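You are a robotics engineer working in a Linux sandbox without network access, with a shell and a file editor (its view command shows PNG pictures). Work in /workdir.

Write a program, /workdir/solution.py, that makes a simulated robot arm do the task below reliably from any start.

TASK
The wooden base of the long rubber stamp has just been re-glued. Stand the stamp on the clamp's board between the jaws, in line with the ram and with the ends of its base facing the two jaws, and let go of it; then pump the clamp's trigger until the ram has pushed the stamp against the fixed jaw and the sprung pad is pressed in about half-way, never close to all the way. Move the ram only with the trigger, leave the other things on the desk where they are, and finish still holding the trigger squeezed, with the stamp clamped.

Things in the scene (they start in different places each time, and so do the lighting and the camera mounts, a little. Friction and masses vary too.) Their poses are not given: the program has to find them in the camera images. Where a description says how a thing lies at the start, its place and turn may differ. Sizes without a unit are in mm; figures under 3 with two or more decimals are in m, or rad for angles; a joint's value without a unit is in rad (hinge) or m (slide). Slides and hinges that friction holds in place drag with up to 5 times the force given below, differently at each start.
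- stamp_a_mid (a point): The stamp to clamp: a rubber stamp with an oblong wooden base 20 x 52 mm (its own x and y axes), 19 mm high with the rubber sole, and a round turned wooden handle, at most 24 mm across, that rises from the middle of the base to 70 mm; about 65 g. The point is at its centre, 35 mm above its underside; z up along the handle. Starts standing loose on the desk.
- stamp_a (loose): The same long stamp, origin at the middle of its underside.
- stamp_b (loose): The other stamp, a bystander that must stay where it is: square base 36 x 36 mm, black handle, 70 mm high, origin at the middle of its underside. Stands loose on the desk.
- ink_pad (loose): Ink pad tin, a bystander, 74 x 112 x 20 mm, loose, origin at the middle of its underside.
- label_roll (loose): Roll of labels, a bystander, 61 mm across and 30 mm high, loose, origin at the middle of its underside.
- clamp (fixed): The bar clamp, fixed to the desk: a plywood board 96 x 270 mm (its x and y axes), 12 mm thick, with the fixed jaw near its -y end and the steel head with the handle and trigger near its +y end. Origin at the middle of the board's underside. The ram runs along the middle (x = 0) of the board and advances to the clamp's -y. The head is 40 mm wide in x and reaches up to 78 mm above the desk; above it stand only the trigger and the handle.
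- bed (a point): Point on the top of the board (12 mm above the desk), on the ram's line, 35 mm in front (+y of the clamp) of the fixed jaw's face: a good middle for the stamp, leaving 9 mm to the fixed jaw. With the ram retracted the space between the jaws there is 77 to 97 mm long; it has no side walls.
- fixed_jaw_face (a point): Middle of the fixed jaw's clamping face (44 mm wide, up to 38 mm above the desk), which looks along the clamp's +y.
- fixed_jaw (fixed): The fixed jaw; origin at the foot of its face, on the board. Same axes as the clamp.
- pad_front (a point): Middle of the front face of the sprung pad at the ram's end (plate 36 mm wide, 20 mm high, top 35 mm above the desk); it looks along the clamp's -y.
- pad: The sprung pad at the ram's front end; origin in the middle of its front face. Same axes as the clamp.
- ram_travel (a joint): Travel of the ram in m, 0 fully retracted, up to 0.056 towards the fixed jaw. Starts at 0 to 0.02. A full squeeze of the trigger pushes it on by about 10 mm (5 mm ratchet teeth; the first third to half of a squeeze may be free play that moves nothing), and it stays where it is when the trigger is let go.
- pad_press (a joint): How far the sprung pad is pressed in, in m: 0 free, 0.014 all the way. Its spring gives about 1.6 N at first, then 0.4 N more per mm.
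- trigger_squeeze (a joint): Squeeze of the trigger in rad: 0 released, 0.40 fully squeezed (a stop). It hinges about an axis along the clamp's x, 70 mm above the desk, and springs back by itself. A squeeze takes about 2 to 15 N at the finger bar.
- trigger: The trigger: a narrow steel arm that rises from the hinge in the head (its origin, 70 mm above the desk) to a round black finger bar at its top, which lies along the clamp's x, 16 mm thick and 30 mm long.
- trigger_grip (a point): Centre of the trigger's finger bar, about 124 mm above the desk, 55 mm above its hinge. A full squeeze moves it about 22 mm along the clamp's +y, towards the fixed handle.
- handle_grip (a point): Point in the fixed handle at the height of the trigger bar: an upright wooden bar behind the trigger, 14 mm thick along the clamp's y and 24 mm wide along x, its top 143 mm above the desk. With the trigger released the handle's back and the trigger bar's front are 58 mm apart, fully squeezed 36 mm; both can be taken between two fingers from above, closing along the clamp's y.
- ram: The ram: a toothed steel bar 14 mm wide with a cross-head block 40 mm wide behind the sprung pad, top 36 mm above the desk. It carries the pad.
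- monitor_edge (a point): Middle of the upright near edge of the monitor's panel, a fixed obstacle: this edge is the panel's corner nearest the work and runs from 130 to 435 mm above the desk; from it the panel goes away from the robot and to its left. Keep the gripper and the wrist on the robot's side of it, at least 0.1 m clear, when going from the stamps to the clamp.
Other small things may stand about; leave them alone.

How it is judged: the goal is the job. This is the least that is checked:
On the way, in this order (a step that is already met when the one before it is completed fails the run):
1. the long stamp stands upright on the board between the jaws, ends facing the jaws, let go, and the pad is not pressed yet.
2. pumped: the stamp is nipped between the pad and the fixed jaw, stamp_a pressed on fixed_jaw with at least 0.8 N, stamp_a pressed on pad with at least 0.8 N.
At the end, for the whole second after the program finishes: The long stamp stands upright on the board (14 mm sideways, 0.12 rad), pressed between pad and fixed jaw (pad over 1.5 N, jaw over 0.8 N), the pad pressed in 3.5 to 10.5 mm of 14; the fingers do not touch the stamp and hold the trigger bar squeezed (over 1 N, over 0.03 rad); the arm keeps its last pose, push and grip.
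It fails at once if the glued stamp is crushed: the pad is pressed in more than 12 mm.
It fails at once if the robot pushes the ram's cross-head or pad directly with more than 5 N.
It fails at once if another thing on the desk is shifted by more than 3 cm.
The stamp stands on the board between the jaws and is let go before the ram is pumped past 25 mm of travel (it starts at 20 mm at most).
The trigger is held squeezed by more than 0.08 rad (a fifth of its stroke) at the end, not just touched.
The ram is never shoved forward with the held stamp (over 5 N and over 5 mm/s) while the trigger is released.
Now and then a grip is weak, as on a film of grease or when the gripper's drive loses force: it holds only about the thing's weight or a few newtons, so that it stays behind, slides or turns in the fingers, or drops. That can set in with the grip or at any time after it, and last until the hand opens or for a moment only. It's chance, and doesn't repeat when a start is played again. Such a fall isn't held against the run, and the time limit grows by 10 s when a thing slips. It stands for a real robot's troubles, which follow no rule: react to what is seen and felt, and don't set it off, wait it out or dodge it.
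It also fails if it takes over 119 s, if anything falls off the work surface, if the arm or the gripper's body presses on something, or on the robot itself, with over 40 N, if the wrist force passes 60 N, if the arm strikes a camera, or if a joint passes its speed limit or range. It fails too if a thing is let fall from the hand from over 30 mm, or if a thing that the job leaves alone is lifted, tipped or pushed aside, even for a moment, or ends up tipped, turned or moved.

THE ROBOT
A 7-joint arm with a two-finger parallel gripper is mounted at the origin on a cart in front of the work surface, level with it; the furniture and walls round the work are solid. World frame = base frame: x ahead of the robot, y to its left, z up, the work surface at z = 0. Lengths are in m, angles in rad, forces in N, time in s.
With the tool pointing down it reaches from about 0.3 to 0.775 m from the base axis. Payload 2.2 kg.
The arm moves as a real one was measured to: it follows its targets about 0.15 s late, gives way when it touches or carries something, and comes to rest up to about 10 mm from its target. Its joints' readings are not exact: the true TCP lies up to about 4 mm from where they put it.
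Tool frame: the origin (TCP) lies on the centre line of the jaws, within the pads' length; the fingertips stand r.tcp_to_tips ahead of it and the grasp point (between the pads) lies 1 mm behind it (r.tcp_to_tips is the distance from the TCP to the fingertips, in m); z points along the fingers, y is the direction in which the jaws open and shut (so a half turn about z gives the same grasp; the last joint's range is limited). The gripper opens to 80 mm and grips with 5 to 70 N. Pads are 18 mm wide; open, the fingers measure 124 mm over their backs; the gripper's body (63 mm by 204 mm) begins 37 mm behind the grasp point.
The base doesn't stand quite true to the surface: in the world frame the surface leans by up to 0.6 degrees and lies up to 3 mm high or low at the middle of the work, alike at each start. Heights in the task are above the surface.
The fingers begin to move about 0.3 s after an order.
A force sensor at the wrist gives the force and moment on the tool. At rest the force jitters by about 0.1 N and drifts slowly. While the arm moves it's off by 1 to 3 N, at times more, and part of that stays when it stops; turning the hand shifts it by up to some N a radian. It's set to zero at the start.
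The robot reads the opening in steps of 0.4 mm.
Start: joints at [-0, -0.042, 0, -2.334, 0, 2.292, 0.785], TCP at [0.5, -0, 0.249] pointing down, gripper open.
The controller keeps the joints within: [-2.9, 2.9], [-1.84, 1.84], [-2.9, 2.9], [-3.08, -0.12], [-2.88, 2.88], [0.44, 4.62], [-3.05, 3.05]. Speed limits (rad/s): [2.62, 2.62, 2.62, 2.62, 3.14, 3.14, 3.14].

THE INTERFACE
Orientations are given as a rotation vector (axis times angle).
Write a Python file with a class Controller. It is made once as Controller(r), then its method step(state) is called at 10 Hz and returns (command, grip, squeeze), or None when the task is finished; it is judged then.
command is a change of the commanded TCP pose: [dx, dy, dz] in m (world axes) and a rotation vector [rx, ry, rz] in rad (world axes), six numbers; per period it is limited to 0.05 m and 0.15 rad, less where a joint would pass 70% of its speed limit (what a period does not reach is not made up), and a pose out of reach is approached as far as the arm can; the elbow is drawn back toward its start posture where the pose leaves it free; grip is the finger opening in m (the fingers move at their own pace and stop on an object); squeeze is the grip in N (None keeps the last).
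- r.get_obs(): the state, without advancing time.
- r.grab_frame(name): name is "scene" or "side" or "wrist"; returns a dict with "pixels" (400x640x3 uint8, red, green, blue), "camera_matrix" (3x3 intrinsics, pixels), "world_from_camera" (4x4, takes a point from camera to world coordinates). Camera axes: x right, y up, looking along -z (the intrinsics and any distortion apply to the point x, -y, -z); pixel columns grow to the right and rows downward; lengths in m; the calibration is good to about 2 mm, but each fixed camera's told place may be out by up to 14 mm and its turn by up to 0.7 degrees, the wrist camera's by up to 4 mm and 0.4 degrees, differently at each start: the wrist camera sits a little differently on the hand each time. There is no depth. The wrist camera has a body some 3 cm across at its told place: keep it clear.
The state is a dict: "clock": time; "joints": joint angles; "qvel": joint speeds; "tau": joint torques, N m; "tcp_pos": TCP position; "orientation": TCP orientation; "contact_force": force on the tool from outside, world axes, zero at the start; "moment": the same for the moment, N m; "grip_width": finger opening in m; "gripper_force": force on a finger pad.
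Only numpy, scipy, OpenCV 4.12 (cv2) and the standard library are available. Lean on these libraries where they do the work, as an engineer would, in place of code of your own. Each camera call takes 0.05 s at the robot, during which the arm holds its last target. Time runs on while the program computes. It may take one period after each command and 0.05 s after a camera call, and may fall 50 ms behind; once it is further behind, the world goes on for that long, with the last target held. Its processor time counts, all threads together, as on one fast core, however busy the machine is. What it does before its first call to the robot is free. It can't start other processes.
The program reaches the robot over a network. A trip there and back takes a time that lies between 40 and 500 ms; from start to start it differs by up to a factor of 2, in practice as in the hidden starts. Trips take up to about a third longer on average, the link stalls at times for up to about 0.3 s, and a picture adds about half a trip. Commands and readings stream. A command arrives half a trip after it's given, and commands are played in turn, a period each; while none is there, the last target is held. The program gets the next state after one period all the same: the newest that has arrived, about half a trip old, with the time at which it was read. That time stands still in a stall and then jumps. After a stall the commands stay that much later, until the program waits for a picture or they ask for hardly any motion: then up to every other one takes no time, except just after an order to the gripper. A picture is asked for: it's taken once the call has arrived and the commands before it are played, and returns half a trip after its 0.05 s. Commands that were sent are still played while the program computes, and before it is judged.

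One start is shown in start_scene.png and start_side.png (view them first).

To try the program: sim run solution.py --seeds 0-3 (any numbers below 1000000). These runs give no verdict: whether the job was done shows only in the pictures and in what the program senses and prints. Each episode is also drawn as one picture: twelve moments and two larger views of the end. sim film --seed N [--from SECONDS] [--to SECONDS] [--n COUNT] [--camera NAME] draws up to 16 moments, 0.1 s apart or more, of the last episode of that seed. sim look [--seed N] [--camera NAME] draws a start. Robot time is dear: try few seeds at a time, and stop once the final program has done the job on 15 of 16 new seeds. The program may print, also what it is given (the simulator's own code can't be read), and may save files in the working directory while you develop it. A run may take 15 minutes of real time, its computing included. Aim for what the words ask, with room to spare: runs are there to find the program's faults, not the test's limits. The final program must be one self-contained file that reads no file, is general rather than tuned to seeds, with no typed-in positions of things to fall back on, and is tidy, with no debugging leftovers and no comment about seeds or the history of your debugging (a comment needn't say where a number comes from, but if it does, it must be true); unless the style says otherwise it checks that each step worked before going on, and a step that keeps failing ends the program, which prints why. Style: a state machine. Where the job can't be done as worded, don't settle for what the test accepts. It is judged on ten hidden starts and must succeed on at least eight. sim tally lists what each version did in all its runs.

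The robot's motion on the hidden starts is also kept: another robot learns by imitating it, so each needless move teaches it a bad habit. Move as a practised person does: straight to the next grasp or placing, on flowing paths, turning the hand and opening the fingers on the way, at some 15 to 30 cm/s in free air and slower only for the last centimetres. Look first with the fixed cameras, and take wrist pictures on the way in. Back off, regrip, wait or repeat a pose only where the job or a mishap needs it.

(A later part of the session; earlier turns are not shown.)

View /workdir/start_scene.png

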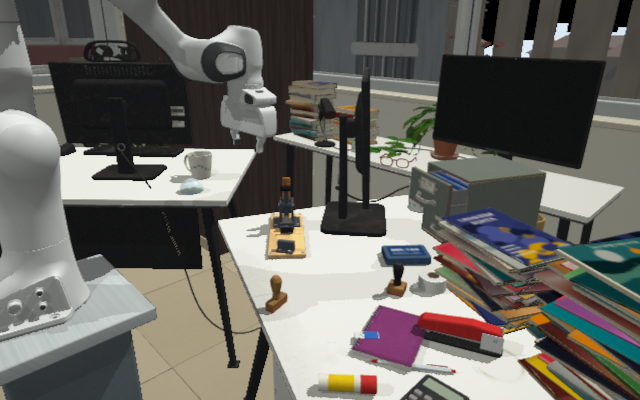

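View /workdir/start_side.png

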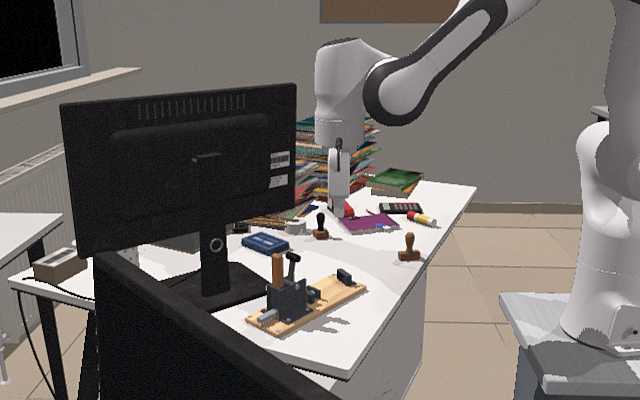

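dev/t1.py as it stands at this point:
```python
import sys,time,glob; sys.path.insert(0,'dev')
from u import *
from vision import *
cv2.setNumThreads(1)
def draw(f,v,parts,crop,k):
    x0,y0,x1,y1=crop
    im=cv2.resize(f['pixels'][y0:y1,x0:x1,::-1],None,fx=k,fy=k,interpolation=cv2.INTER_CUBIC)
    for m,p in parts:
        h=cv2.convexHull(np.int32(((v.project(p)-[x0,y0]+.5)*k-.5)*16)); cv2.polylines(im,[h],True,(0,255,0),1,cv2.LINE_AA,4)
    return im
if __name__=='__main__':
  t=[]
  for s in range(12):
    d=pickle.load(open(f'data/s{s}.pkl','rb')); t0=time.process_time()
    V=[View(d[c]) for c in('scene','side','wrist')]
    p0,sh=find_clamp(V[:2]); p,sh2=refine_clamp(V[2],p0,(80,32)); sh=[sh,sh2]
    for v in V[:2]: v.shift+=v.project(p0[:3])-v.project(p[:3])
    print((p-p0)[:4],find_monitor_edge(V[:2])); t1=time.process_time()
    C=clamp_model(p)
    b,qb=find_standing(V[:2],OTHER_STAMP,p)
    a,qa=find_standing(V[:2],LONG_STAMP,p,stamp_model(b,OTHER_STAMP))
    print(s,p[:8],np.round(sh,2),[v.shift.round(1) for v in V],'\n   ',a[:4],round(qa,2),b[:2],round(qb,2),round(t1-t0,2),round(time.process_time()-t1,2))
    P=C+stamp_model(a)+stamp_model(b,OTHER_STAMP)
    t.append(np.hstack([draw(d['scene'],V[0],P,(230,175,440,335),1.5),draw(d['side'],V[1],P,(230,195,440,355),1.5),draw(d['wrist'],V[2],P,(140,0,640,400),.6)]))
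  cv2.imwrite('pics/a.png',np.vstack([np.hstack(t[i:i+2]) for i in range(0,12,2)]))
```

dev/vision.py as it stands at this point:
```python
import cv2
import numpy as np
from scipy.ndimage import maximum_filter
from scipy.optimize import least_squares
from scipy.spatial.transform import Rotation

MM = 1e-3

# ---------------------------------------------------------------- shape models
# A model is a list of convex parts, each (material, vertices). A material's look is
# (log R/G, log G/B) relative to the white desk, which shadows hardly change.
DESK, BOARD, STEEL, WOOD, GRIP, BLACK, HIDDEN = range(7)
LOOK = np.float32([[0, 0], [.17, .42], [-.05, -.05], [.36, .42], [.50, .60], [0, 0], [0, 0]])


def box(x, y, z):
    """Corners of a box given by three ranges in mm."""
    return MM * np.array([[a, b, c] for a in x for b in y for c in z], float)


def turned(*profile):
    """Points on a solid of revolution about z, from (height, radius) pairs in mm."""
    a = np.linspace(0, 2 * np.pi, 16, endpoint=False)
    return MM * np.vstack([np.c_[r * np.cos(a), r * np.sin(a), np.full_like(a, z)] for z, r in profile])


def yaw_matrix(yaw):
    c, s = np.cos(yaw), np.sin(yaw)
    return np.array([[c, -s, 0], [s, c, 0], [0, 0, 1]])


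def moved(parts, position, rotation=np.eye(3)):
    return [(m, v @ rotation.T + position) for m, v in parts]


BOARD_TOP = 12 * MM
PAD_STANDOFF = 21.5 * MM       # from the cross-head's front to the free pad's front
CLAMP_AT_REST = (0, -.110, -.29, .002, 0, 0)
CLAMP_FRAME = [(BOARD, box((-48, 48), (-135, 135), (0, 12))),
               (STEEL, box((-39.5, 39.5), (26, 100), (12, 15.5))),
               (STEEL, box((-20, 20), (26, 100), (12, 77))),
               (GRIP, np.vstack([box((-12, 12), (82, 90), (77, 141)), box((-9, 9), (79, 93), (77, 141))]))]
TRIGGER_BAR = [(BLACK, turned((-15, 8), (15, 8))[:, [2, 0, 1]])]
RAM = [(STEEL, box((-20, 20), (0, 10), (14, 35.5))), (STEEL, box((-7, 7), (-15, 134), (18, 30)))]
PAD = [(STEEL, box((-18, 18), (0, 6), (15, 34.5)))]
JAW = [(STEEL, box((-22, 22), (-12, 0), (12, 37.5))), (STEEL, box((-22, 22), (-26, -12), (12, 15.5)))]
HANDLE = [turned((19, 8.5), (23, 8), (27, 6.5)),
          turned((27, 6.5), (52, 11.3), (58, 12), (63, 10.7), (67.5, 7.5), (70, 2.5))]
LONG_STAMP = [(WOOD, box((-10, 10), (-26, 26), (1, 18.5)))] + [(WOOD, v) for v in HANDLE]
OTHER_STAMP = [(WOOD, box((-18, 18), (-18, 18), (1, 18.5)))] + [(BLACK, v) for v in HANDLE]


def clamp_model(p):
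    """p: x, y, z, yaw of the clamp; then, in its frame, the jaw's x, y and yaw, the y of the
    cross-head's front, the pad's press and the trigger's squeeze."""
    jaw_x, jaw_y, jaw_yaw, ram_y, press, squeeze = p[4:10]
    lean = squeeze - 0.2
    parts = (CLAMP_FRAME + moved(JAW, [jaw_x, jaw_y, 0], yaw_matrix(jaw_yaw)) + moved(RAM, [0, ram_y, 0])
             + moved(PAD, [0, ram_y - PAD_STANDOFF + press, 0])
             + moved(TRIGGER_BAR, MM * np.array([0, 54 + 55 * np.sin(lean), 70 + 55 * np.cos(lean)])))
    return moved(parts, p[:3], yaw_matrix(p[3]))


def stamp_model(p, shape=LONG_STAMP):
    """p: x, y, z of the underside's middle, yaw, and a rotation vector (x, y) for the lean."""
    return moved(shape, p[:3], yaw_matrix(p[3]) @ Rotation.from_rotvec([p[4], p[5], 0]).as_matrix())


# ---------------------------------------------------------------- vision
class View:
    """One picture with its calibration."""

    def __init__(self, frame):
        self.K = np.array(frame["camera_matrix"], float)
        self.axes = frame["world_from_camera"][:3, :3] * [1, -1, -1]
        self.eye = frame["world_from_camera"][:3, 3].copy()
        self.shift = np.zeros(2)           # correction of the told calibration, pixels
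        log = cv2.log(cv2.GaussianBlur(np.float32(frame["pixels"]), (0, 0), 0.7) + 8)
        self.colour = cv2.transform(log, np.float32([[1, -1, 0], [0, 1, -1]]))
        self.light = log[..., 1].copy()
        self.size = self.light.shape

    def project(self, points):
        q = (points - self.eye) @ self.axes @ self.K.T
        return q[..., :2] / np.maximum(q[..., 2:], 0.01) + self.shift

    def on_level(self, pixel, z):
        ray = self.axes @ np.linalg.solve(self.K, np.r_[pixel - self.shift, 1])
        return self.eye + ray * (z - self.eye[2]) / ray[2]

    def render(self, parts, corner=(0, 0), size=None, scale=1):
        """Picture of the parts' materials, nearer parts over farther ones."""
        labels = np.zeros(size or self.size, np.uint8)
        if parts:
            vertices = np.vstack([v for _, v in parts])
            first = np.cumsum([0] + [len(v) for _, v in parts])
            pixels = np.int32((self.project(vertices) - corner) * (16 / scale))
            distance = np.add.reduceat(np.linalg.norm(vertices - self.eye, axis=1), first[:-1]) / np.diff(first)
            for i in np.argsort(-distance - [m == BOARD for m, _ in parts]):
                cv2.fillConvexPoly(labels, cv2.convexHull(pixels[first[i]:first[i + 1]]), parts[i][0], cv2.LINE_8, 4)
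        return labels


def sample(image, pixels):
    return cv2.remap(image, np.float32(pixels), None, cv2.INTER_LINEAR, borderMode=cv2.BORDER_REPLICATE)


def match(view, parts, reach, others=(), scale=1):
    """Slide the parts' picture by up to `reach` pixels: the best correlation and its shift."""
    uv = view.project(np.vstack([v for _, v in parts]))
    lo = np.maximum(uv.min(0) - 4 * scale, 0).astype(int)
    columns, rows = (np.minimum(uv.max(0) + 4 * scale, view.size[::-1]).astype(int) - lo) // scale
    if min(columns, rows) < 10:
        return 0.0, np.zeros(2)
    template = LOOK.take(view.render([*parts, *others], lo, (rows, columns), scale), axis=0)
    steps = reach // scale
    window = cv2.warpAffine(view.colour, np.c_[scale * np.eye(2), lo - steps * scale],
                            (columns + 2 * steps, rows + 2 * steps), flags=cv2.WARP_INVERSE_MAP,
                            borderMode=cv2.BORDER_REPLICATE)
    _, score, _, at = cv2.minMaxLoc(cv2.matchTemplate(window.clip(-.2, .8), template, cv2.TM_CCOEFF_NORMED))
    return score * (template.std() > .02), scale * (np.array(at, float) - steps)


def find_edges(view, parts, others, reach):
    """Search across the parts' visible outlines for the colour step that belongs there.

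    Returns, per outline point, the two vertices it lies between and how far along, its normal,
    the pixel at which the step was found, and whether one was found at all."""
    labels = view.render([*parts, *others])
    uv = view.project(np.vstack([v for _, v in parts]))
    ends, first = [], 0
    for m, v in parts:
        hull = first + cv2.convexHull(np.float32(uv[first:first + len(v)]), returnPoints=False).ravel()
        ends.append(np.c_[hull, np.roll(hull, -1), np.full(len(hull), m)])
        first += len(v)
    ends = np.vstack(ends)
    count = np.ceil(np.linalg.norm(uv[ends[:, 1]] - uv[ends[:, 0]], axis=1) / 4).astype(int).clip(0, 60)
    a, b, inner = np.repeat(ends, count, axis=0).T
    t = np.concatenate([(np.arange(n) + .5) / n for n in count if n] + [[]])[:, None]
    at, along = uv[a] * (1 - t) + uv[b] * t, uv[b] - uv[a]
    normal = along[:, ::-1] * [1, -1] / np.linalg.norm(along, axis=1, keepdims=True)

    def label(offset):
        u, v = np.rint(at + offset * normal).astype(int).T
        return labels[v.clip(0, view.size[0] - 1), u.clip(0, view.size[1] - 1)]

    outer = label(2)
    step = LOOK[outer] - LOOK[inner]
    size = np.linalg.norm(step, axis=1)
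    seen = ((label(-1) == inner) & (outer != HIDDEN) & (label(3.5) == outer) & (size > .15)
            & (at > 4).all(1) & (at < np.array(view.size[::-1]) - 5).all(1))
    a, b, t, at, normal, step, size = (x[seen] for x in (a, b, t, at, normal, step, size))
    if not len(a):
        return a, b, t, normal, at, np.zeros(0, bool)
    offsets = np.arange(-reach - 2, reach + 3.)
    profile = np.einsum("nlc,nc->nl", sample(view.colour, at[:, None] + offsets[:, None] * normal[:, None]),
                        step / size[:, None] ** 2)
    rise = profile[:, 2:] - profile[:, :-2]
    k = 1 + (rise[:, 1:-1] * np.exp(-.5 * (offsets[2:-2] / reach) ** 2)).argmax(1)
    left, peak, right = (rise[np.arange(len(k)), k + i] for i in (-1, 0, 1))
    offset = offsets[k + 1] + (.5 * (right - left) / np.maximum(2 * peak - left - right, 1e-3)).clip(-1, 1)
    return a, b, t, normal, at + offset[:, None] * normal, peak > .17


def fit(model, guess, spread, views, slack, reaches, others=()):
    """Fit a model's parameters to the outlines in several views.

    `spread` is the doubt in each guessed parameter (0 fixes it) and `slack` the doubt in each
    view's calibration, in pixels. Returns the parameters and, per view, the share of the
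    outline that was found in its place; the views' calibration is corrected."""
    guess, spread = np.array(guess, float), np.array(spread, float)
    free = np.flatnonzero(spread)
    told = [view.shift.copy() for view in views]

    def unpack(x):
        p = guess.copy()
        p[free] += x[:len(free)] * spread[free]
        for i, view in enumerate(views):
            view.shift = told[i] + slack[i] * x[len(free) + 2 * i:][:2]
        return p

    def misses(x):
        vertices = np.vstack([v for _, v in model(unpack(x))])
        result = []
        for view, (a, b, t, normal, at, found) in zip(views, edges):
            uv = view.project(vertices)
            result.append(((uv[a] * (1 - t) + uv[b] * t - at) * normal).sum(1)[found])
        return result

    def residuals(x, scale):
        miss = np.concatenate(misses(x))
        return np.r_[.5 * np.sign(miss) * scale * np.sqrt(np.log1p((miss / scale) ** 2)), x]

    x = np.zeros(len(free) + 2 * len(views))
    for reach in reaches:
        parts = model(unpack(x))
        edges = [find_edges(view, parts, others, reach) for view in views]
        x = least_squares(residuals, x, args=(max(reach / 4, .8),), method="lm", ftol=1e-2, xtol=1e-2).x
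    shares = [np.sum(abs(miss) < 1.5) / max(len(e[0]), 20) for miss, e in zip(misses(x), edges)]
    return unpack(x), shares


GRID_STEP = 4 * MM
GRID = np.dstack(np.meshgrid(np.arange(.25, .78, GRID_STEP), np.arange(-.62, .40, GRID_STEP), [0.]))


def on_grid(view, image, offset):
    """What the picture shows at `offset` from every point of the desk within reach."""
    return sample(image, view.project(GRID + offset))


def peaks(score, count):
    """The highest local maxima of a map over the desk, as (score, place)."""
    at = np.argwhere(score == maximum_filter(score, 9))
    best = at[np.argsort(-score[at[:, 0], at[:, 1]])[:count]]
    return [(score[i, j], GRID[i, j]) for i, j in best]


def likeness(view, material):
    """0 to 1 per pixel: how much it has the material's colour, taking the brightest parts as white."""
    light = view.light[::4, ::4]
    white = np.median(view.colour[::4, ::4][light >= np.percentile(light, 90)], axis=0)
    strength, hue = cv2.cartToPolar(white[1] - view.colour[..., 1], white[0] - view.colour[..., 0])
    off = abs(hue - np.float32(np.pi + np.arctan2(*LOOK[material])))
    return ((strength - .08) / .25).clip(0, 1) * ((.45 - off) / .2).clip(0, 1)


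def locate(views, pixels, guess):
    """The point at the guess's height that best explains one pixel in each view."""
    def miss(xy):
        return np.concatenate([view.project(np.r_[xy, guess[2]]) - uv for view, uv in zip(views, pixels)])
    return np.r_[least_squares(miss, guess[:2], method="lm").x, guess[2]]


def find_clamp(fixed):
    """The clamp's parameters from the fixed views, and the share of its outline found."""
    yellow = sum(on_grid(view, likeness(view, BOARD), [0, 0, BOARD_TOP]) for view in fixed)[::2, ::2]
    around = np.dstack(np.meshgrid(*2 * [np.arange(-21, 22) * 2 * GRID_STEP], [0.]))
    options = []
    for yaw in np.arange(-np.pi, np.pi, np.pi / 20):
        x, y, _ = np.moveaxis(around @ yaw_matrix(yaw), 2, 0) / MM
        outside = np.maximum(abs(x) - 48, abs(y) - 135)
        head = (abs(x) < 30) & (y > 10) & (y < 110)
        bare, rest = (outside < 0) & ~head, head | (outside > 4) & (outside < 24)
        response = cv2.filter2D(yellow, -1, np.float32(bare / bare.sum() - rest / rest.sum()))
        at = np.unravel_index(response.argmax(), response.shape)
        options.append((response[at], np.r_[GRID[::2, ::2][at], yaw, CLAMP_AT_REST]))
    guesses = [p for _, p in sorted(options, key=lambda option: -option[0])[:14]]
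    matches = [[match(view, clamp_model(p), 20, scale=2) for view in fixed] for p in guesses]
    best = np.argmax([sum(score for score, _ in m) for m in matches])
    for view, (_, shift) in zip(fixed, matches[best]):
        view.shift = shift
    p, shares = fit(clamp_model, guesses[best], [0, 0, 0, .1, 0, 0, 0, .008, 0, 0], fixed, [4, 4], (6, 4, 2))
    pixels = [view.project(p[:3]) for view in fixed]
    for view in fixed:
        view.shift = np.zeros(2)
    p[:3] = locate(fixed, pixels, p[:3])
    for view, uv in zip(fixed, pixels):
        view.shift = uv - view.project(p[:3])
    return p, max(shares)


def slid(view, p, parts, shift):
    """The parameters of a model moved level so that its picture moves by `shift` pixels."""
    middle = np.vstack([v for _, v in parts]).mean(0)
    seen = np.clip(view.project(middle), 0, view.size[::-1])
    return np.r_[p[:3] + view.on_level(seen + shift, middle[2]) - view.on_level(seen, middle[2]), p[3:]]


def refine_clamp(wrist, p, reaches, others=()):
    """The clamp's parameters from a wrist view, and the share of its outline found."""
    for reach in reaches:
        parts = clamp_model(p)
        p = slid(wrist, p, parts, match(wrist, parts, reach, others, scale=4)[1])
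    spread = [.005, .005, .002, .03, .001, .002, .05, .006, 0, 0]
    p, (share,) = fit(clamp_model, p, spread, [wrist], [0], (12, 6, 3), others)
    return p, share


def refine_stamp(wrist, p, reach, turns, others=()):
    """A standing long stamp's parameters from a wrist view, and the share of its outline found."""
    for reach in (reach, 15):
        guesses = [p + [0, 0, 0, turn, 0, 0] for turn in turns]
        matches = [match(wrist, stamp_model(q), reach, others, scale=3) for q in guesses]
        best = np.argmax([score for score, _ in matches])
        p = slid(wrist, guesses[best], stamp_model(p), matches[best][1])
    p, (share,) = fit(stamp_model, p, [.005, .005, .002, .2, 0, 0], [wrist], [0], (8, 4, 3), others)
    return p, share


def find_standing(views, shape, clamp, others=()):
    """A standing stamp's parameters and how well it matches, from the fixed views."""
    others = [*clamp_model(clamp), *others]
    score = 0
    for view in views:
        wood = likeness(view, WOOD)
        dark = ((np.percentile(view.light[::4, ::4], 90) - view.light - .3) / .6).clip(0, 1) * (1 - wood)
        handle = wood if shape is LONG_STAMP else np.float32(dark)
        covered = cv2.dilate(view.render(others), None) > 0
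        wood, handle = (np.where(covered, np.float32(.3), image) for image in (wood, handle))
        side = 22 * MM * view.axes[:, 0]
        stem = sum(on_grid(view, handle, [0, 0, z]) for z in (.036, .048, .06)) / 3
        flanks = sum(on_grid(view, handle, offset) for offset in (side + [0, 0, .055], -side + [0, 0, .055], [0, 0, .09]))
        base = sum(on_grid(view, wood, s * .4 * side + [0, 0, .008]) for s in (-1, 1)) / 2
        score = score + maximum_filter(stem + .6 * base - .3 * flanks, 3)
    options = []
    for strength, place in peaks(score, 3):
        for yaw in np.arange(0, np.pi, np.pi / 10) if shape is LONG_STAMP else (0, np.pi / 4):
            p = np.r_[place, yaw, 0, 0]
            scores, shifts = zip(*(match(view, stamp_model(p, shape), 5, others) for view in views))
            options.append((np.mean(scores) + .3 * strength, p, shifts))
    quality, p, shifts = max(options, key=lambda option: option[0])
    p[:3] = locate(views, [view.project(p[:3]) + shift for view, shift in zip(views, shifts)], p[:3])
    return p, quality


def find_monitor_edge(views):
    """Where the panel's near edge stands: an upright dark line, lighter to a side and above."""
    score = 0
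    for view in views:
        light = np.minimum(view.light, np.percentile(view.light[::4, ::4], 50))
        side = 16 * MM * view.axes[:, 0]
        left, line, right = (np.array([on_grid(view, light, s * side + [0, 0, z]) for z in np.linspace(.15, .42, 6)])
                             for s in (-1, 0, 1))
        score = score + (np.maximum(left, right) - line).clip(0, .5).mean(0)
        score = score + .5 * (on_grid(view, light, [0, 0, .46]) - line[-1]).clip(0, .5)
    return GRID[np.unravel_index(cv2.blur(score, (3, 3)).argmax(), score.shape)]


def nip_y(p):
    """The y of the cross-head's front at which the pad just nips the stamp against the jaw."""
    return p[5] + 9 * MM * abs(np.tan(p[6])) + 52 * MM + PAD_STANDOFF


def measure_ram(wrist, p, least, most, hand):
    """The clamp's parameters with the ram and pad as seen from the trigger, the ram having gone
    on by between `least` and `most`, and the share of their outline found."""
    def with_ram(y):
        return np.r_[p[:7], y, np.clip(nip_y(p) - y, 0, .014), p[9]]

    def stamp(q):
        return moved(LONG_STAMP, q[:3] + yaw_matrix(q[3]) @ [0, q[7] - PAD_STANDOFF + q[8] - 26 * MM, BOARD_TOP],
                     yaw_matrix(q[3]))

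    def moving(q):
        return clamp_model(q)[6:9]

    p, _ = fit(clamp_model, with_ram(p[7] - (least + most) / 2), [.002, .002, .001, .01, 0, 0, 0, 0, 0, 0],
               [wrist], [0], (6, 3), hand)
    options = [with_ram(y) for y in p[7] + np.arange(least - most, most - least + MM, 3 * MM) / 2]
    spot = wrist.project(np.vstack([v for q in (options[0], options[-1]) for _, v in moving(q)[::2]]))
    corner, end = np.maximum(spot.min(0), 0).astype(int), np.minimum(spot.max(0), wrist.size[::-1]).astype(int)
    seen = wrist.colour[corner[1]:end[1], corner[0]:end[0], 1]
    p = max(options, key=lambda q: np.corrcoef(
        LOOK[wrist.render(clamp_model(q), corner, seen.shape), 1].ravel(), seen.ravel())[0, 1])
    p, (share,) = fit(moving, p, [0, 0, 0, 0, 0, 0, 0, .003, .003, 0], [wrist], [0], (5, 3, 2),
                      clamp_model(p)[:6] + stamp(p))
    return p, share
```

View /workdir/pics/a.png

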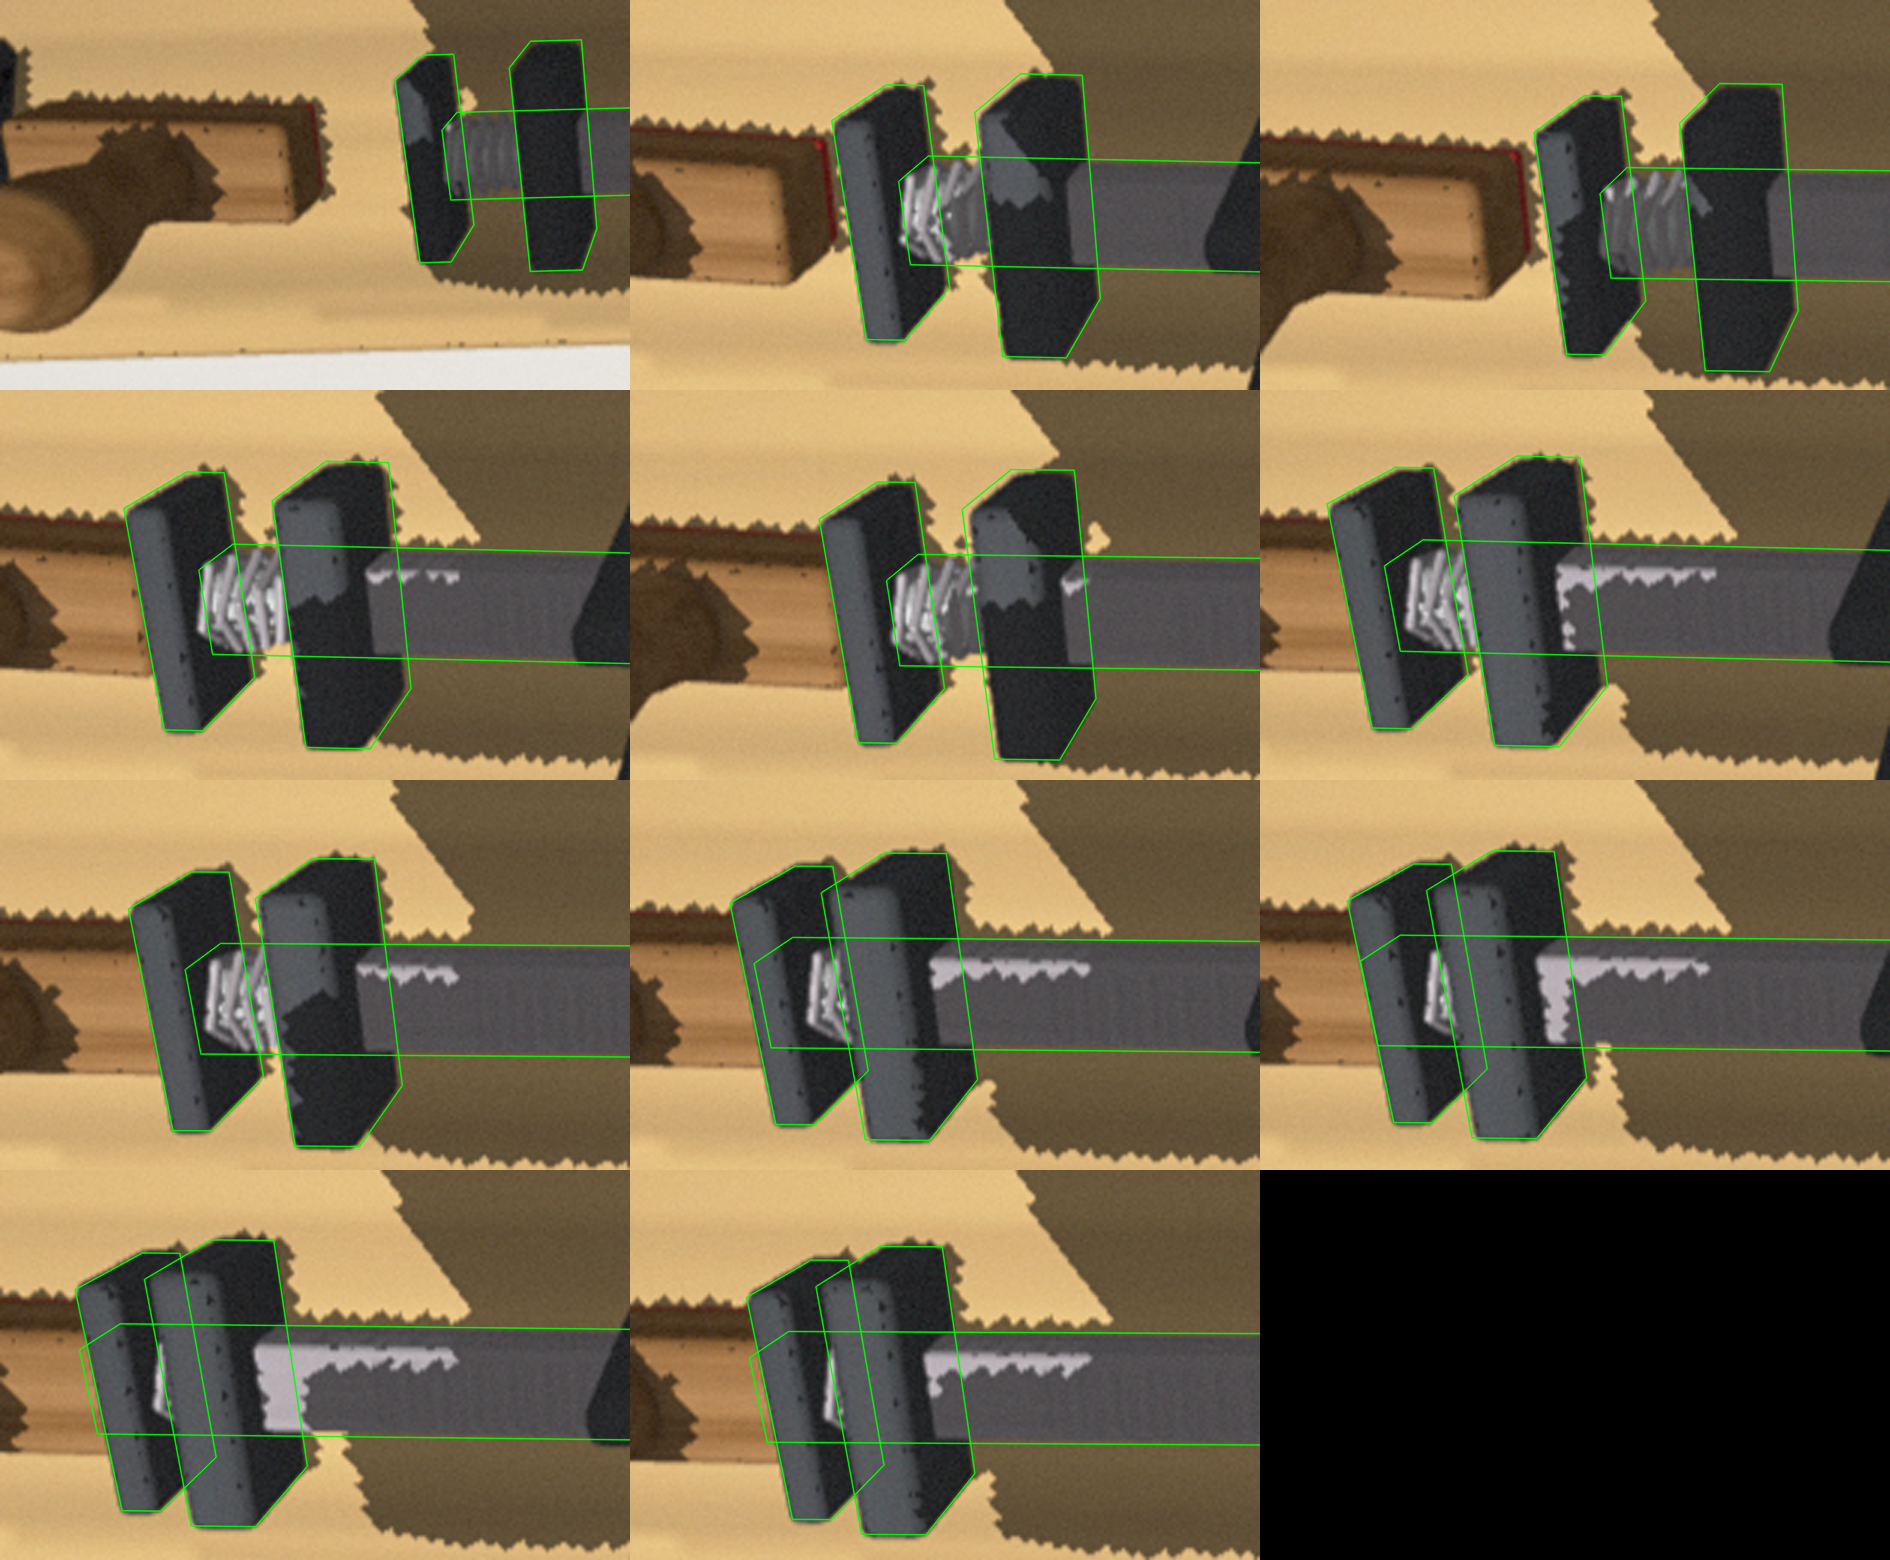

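```bash
cd /workdir; cat > dev/calib.py <<'E'
import sys; sys.path.insert(0,'dev')
from t1 import *
names='fx fy0 fy1 fz hx hy0 hy1 hz gy0 gy1 gx gz xx xt xz0 xz1 px pt pz0 pz1 so jx jt jz jf jy jyaw rx rz0 rz1 tr tl'.split()
D=np.array([39.5,26,100,15.5,20,26,100,77,79,93,12,141,20,10,14,35.5,18,6,15,34.5,21.5,22,12,37.5,26,-110,-29,7,18,30,8,15],float)
def mk(D):
  def model(p):
    d=dict(zip(names,D+p[9:])); g=type('o',(),d)
    ram,press,sq=p[6:9]; lean=sq-.2
    parts=[(BOARD,box((-48,48),(-135,135),(0,12))),(STEEL,box((-g.fx,g.fx),(g.fy0,g.fy1),(12,g.fz))),(STEEL,box((-g.hx,g.hx),(g.hy0,g.hy1),(12,g.hz))),
     (GRIP,np.vstack([box((-g.gx,g.gx),(g.gy0+3,g.gy1-3),(77,g.gz)),box((3-g.gx,g.gx-3),(g.gy0,g.gy1),(77,g.gz))]))]
    parts+=moved([(STEEL,box((-g.jx,g.jx),(-g.jt,0),(12,g.jz))),(STEEL,box((-g.jx,g.jx),(-g.jf,-g.jt),(12,15.5)))],[0,g.jy*MM,0],yaw_matrix(g.jyaw/100))
    parts+=moved([(STEEL,box((-g.xx,g.xx),(0,g.xt),(g.xz0,g.xz1))),(STEEL,box((-g.rx,g.rx),(-15+press/MM,125),(g.rz0,g.rz1)))],[0,ram,0])
    parts+=moved([(STEEL,box((-g.px,g.px),(0,g.pt),(g.pz0,g.pz1)))],[0,ram-g.so*MM+press,0])
    parts+=moved([(BLACK,turned((-g.tl,g.tr),(g.tl,g.tr))[:,[2,0,1]])],MM*np.array([0,54+55*np.sin(lean),70+55*np.cos(lean)]))
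    return moved(parts,p[:3],yaw_matrix(p[3])@Rotation.from_rotvec([p[4],p[5],0]).as_matrix())
  return model
items=[]
log,fr=pickle.load(open('data/ex1.pkl','rb'))
for f,o in fr[:6]: items.append([View(f),np.r_[.5357,-.0345,-.002,-.3723,0,0,.001,0,0]])
for s in (1,2,3,4,5,6,7,8,10,11):
    d=pickle.load(open(f'data/s{s}.pkl','rb')); V=[View(d[c]) for c in('scene','side','wrist')]
    p,_=refine_clamp(V[2],find_clamp(V[:2])[0],(80,32)); items.append([V[2],np.r_[p[:4],0,0,p[7],0,0]])
log,fr=pickle.load(open('data/r3.pkl','rb'))
for i,r,q in((5,-.0035,0),(7,-.0155,0),(9,-.0255,0)): items.append([View(fr[i]['f']),np.r_[.5345,-.077,-.002,-.574,0,0,r,0,q]])
for it in range(5):
    ds=[];sh=[]
    for x in items:
        p,s=fit(mk(D),np.r_[x[1],np.zeros(len(D))],np.r_[.005,.005,.005,.02,.01,.01,.004,0,0,np.zeros(len(D))],[x[0]],[0],(6,4,3)); x[1]=p[:9]; sh.append(s[0])
        p,s=fit(mk(D),p,np.r_[.005,.005,.005,.02,.01,.01,.004,0,0,np.ones(len(D))*1.5],[x[0]],[0],(4,3)); ds.append(p[9:])
    ds=np.array(ds); D=D+ds.mean(0)*1.3; print(np.round(sh,2))
print(dict(zip(names,np.round(D,1).tolist()))); 
for x in items: print(x[1]*1000)
E
OPENBLAS_NUM_THREADS=1 python3 dev/calib.py
```

```text
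[0.79 0.76 0.76 0.77 0.65 0.54 0.88 0.83 0.9  0.9  0.86 0.83 0.82 0.93 0.8  0.87 0.74 0.74 0.75]
[0.9  0.84 0.79 0.78 0.69 0.63 0.93 0.92 0.94 0.95 0.9  0.91 0.9  0.95 0.87 0.95 0.82 0.78 0.81]
[0.91 0.84 0.85 0.79 0.68 0.64 0.94 0.91 0.94 0.95 0.92 0.91 0.91 0.94 0.87 0.95 0.82 0.78 0.79]
[0.91 0.85 0.87 0.8  0.68 0.65 0.93 0.91 0.95 0.95 0.92 0.91 0.92 0.95 0.87 0.95 0.83 0.77 0.79]
[0.91 0.85 0.9  0.81 0.67 0.72 0.94 0.91 0.95 0.95 0.92 0.91 0.91 0.96 0.87 0.95 0.84 0.76 0.8 ]
{'fx': 39.0, 'fy0': 27.4, 'fy1': 100.8, 'fz': 16.1, 'hx': 19.7, 'hy0': 27.1, 'hy1': 100.3, 'hz': 77.4, 'gy0': 80.6, 'gy1': 93.5, 'gx': 11.8, 'gz': 139.7, 'xx': 19.3, 'xt': 8.8, 'xz0': 14.4, 'xz1': 35.9, 'px': 17.4, 'pt': 4.9, 'pz0': 15.4, 'pz1': 34.6, 'so': 21.6, 'jx': 21.8, 'jt': 11.8, 'jz': 37.1, 'jf': 24.5, 'jy': -109.5, 'jyaw': -30.2, 'rx': 6.6, 'rz0': 17.9, 'rz1': 29.4, 'tr': 7.7, 'tl': 14.4}
[ 536.3845  -34.5849   -0.6832 -373.235     0.3263  -15.0975    1.6785    0.        0.    ]
[ 536.3602  -34.7522    0.0025 -373.2291    1.4584  -12.7974    1.7134    0.        0.    ]
[ 535.5084  -33.2661   -0.3671 -362.7519  -21.7963  -32.7977    0.5028    0.        0.    ]
[ 537.2317  -33.7477    0.7208 -375.4038   -4.0549   -8.086     1.6872    0.        0.    ]
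[ 540.0036  -35.7316    0.1344 -374.4455    8.3257  -22.7017    4.4654    0.        0.    ]
[ 541.0024  -36.7446    2.1615 -380.7332   19.052   -42.3835    3.8537    0.        0.    ]
[ 535.6996  -34.8476   -1.0002 -374.4035    3.0266   -5.4849    1.9033    0.        0.    ]
[ 496.0702 -130.588    -2.2076 -850.7797    3.0136   -1.5261    8.0142    0.        0.    ]
[ 531.0994  -77.5672   -0.2646 -578.4978    6.3981    1.2287   -1.4943    0.        0.    ]
[ 575.4656  -70.983    -7.8857 -852.6076  -14.6929   12.5316   -4.8169    0.        0.    ]
[ 525.7823 -115.3178   -3.4762 -745.8002    4.1354   -2.8144   12.6133    0.        0.    ]
[ 475.1844 -195.9648   -2.6034 -688.2707   20.8448   10.0919   -1.3886    0.        0.    ]
[ 470.0769 -194.2913   -2.7235 -766.5115   10.0848    9.9895   -3.1075    0.        0.    ]
[ 466.8329 -101.8895   -0.801  -466.1334   -0.4329   -9.6474   11.1963    0.        0.    ]
[ 465.9903 -184.0954   -6.0664 -811.4031   14.6348    9.2522    4.6342    0.        0.    ]
[ 559.261   -96.4461   -5.0399 -884.1014   -9.3306    9.4984   -5.87      0.        0.    ]
[ 532.5206  -78.2853    0.7658 -578.8561   -8.8542    4.9625   -2.2974    0.        0.    ]
[ 532.5703  -78.1653    1.7768 -578.517    -6.786    -6.2174  -12.9808    0.        0.    ]
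[ 532.634   -78.0339    1.7764 -578.9611   -8.5544   -2.8036  -23.2992    0.        0.    ]
```

```bash
cd /workdir; cat >> dev/calib.py <<'E'
ims=[]
for i in (2,4,5,17):
    v,p=items[i]; parts=mk(D)(np.r_[p,np.zeros(len(D))])
    f=(pickle.load(open('data/ex1.pkl','rb'))[1][i][0] if i<6 else fr[7]['f'])
    im=cv2.resize((255*(f['pixels'][...,::-1]/255.)**.6).astype('u1'),None,fx=1.5,fy=1.5)
    a,b,t,n,at,fo=find_edges(v,parts,(),5); uv=v.project(np.vstack([x for _,x in parts])); m=uv[a]*(1-t)+uv[b]*t
    for q,w,k in zip(m,at,fo): cv2.line(im,tuple(np.int32(q*1.5)),tuple(np.int32((q+8*(w-q))*1.5)),(0,160,0) if k else (0,0,255),1)
    ims.append(im)
cv2.imwrite('pics/a.png',np.vstack([np.hstack(ims[:2]),np.hstack(ims[2:])]))
E
OPENBLAS_NUM_THREADS=1 python3 dev/calib.py >/dev/null
```

View /workdir/pics/a.png

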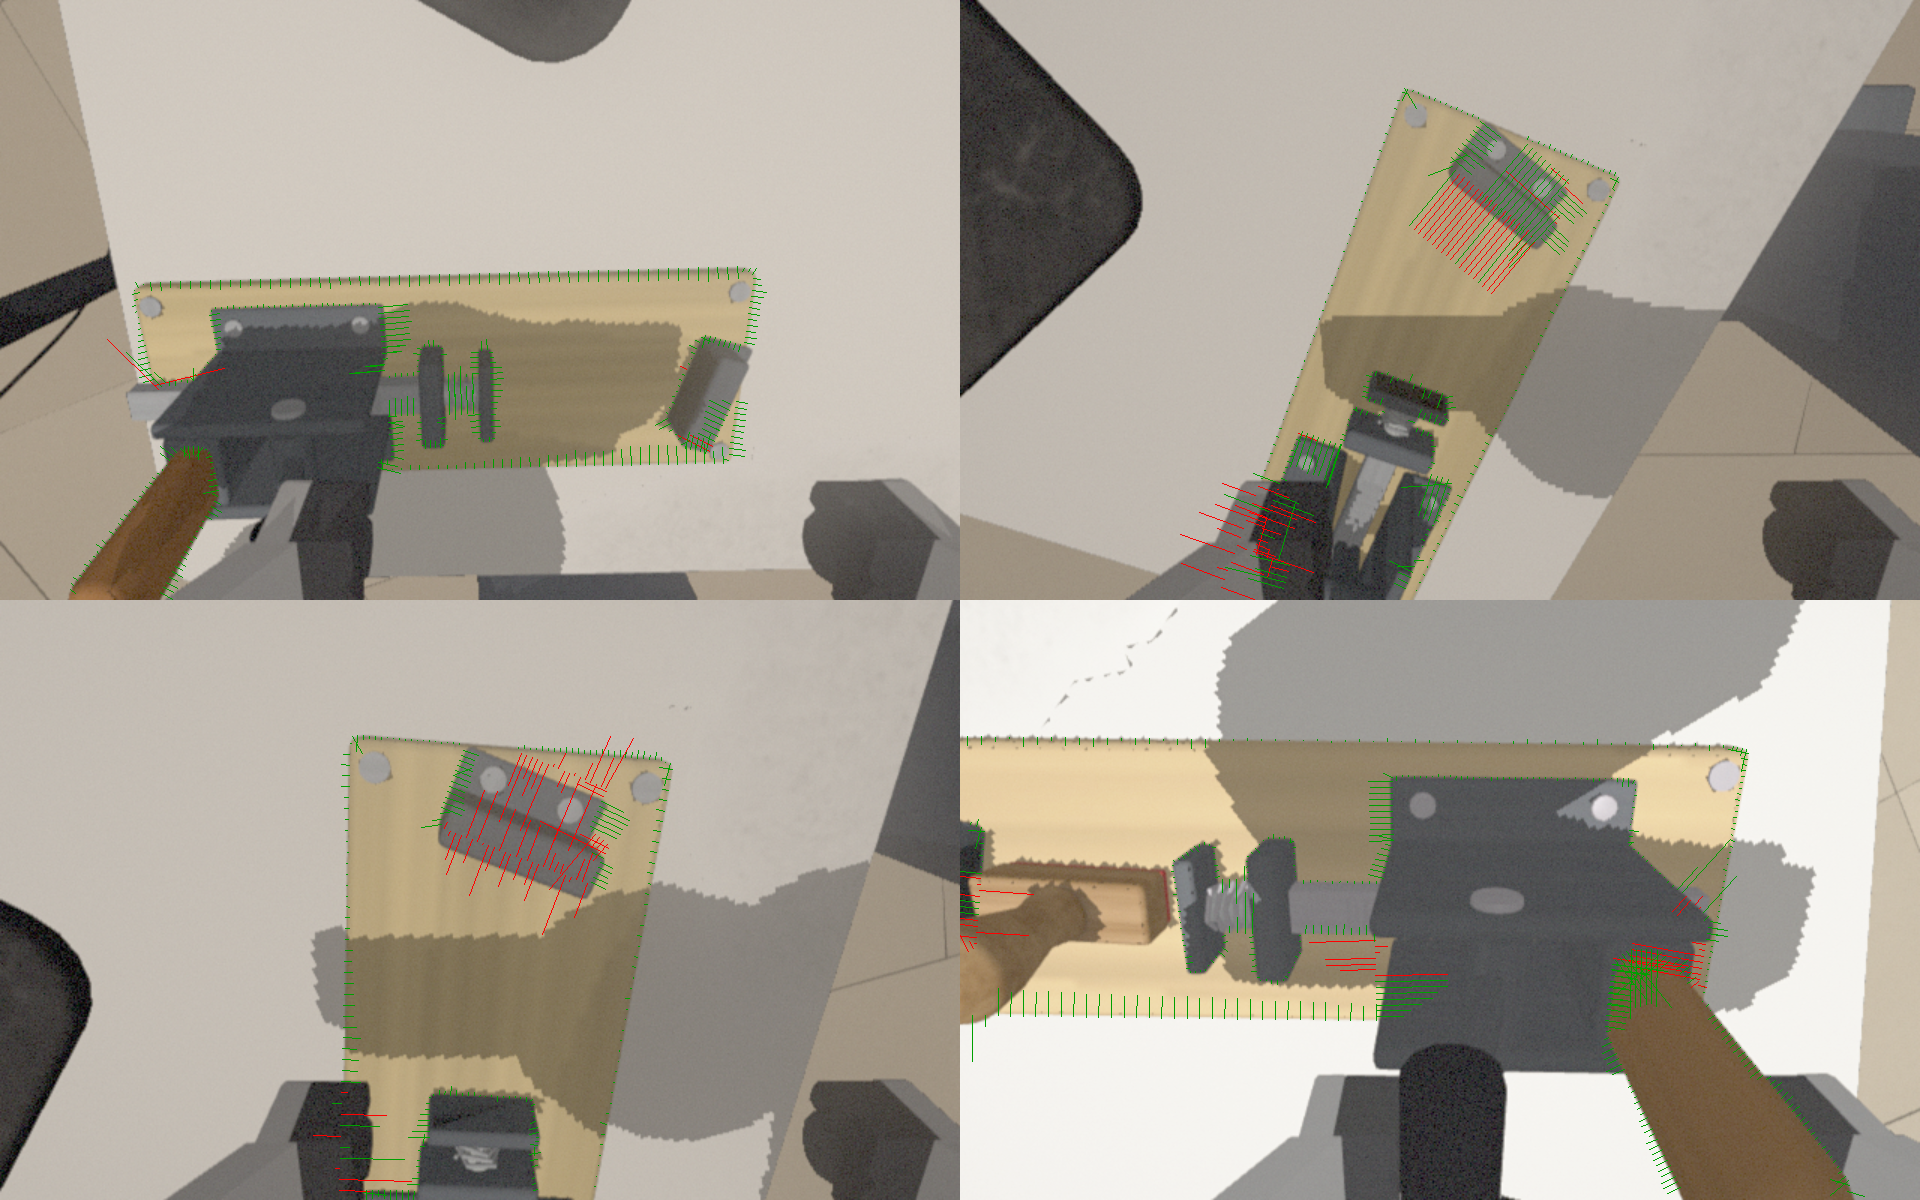

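```bash
cd /workdir; python3 - <<'E'
s=open('dev/calib.py').read()
s=s.replace("tr tl'","tr tl bx by bc'").replace("30,8,15]","30,8,15,48,135,1]").replace("(BOARD,box((-48,48),(-135,135),(0,12)))","(BOARD,box((-g.bx,g.bx),(-g.by,g.by),(g.bc,12-g.bc)))")
s=s.replace("[0,g.jy*MM,0]","[0,g.jy*MM+p[8],0]").replace("lean=sq-.2","lean=-.2").replace(".004,0,0,np",".004,0,.005,np").replace("(6,4,3)","(10,5,3)").replace("np.ones(len(D))*1.5]","np.ones(len(D)-3)*1.5,0,0,1]").replace(".02,.01,.01,",".02,.005,.005,")
s=s.replace("p,s=fit(mk(D),np.r_[x[1]","O=moved(fingers(.08),[0,0,0]) and []\n        p,s=fit(mk(D),np.r_[x[1][:4],0,0,x[1][6:]").replace("O=moved(fingers(.08),[0,0,0]) and []","pass")
open('dev/calib.py','w').write(s)
E
sed -i 's/ftol=1e-2, xtol=1e-2/ftol=1e-3, xtol=1e-3/' dev/vision.py;  OPENBLAS_NUM_THREADS=1 python3 dev/calib.py
```

View /workdir/pics/a.png

```text
[0.79 0.76 0.8  0.77 0.76 0.8  0.87 0.82 0.89 0.8  0.87 0.81 0.81 0.92 0.79 0.82 0.75 0.72 0.73]
[0.89 0.85 0.86 0.82 0.8  0.81 0.92 0.91 0.93 0.95 0.91 0.91 0.92 0.95 0.88 0.93 0.83 0.8  0.82]
[0.88 0.85 0.9  0.84 0.85 0.85 0.93 0.9  0.94 0.95 0.92 0.93 0.94 0.96 0.88 0.96 0.82 0.82 0.85]
[0.89 0.85 0.91 0.84 0.85 0.92 0.93 0.91 0.94 0.95 0.93 0.92 0.93 0.97 0.9  0.96 0.83 0.83 0.86]
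[0.9  0.86 0.93 0.85 0.85 0.92 0.94 0.93 0.95 0.95 0.92 0.93 0.92 0.96 0.9  0.95 0.81 0.84 0.87]
{'fx': 38.7, 'fy0': 27.6, 'fy1': 100.4, 'fz': 15.2, 'hx': 19.5, 'hy0': 27.6, 'hy1': 99.8, 'hz': 77.2, 'gy0': 80.2, 'gy1': 93.1, 'gx': 11.5, 'gz': 139.7, 'xx': 19.2, 'xt': 8.6, 'xz0': 14.1, 'xz1': 35.2, 'px': 17.3, 'pt': 4.8, 'pz0': 15.1, 'pz1': 34.1, 'so': 21.3, 'jx': 21.7, 'jt': 11.6, 'jz': 36.8, 'jf': 24.4, 'jy': -109.8, 'jyaw': -30.4, 'rx': 6.6, 'rz0': 17.2, 'rz1': 28.6, 'tr': 7.4, 'tl': 14.1, 'bx': 48.0, 'by': 135.0, 'bc': 3.0}
[ 536.7123  -34.8482    2.4985 -373.0544    1.97     -3.6741    2.4877    0.        2.7344]
[ 536.7153  -34.774     2.0197 -373.5651    4.0508   -3.4238    2.0936    0.        1.4375]
[ 536.0634  -34.7401    3.08   -369.7166   -0.7892   -3.603     2.0703    0.        2.7599]
[ 537.1591  -34.2985    3.2943 -373.7289    2.141    -5.6763    2.2913    0.        4.8909]
[ 539.7407  -35.7865    1.8701 -373.2493    4.019    -2.9762    3.5786    0.        4.0398]
[ 540.2129  -36.8903    2.4071 -373.9672    6.4398   -3.9875    3.5249    0.        4.1338]
[ 535.6432  -34.9357    2.1154 -374.9012    1.7143   -3.138     2.5699    0.        3.1018]
[ 496.4169 -129.9378    0.3003 -850.4115   -0.1652   -4.0642    8.1225    0.        0.5962]
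[ 531.1696  -77.3901    2.1838 -578.0743    3.1147    0.4332   -1.0666    0.        1.7163]
[ 575.3328  -70.3213   -3.1829 -851.2217   -2.363     0.4156   -3.9027    0.        2.0754]
[ 525.9522 -114.8157   -1.0944 -744.9685    1.3046   -3.2714   12.6927    0.        0.8769]
[ 475.7681 -194.6098    2.13   -689.2465    4.3919    1.0363    0.3217    0.        0.05  ]
[ 470.7489 -192.8082    1.0987 -768.3145    1.8129    2.021    -2.1953    0.        0.9266]
[ 467.0744 -101.3829    1.4925 -466.0544   -3.464    -4.3791   11.3204    0.        0.617 ]
[ 466.5748 -182.83     -2.4563 -813.528     5.9332    1.5758    5.3852    0.        0.8018]
[ 559.6049  -95.2257   -0.7961 -882.9111   -5.0997    0.4783   -5.6422    0.        1.3833]
[ 532.2201  -78.0616    3.1655 -577.3897   -3.9778   -3.7968   -1.7972    0.        1.2295]
[ 532.1769  -77.7573    3.8632 -577.7128   -3.6449   -8.0647  -12.5238    0.        1.3936]
[ 532.1906  -77.7456    4.0026 -577.904    -4.1417   -7.6881  -22.5387    0.        1.5628]
```

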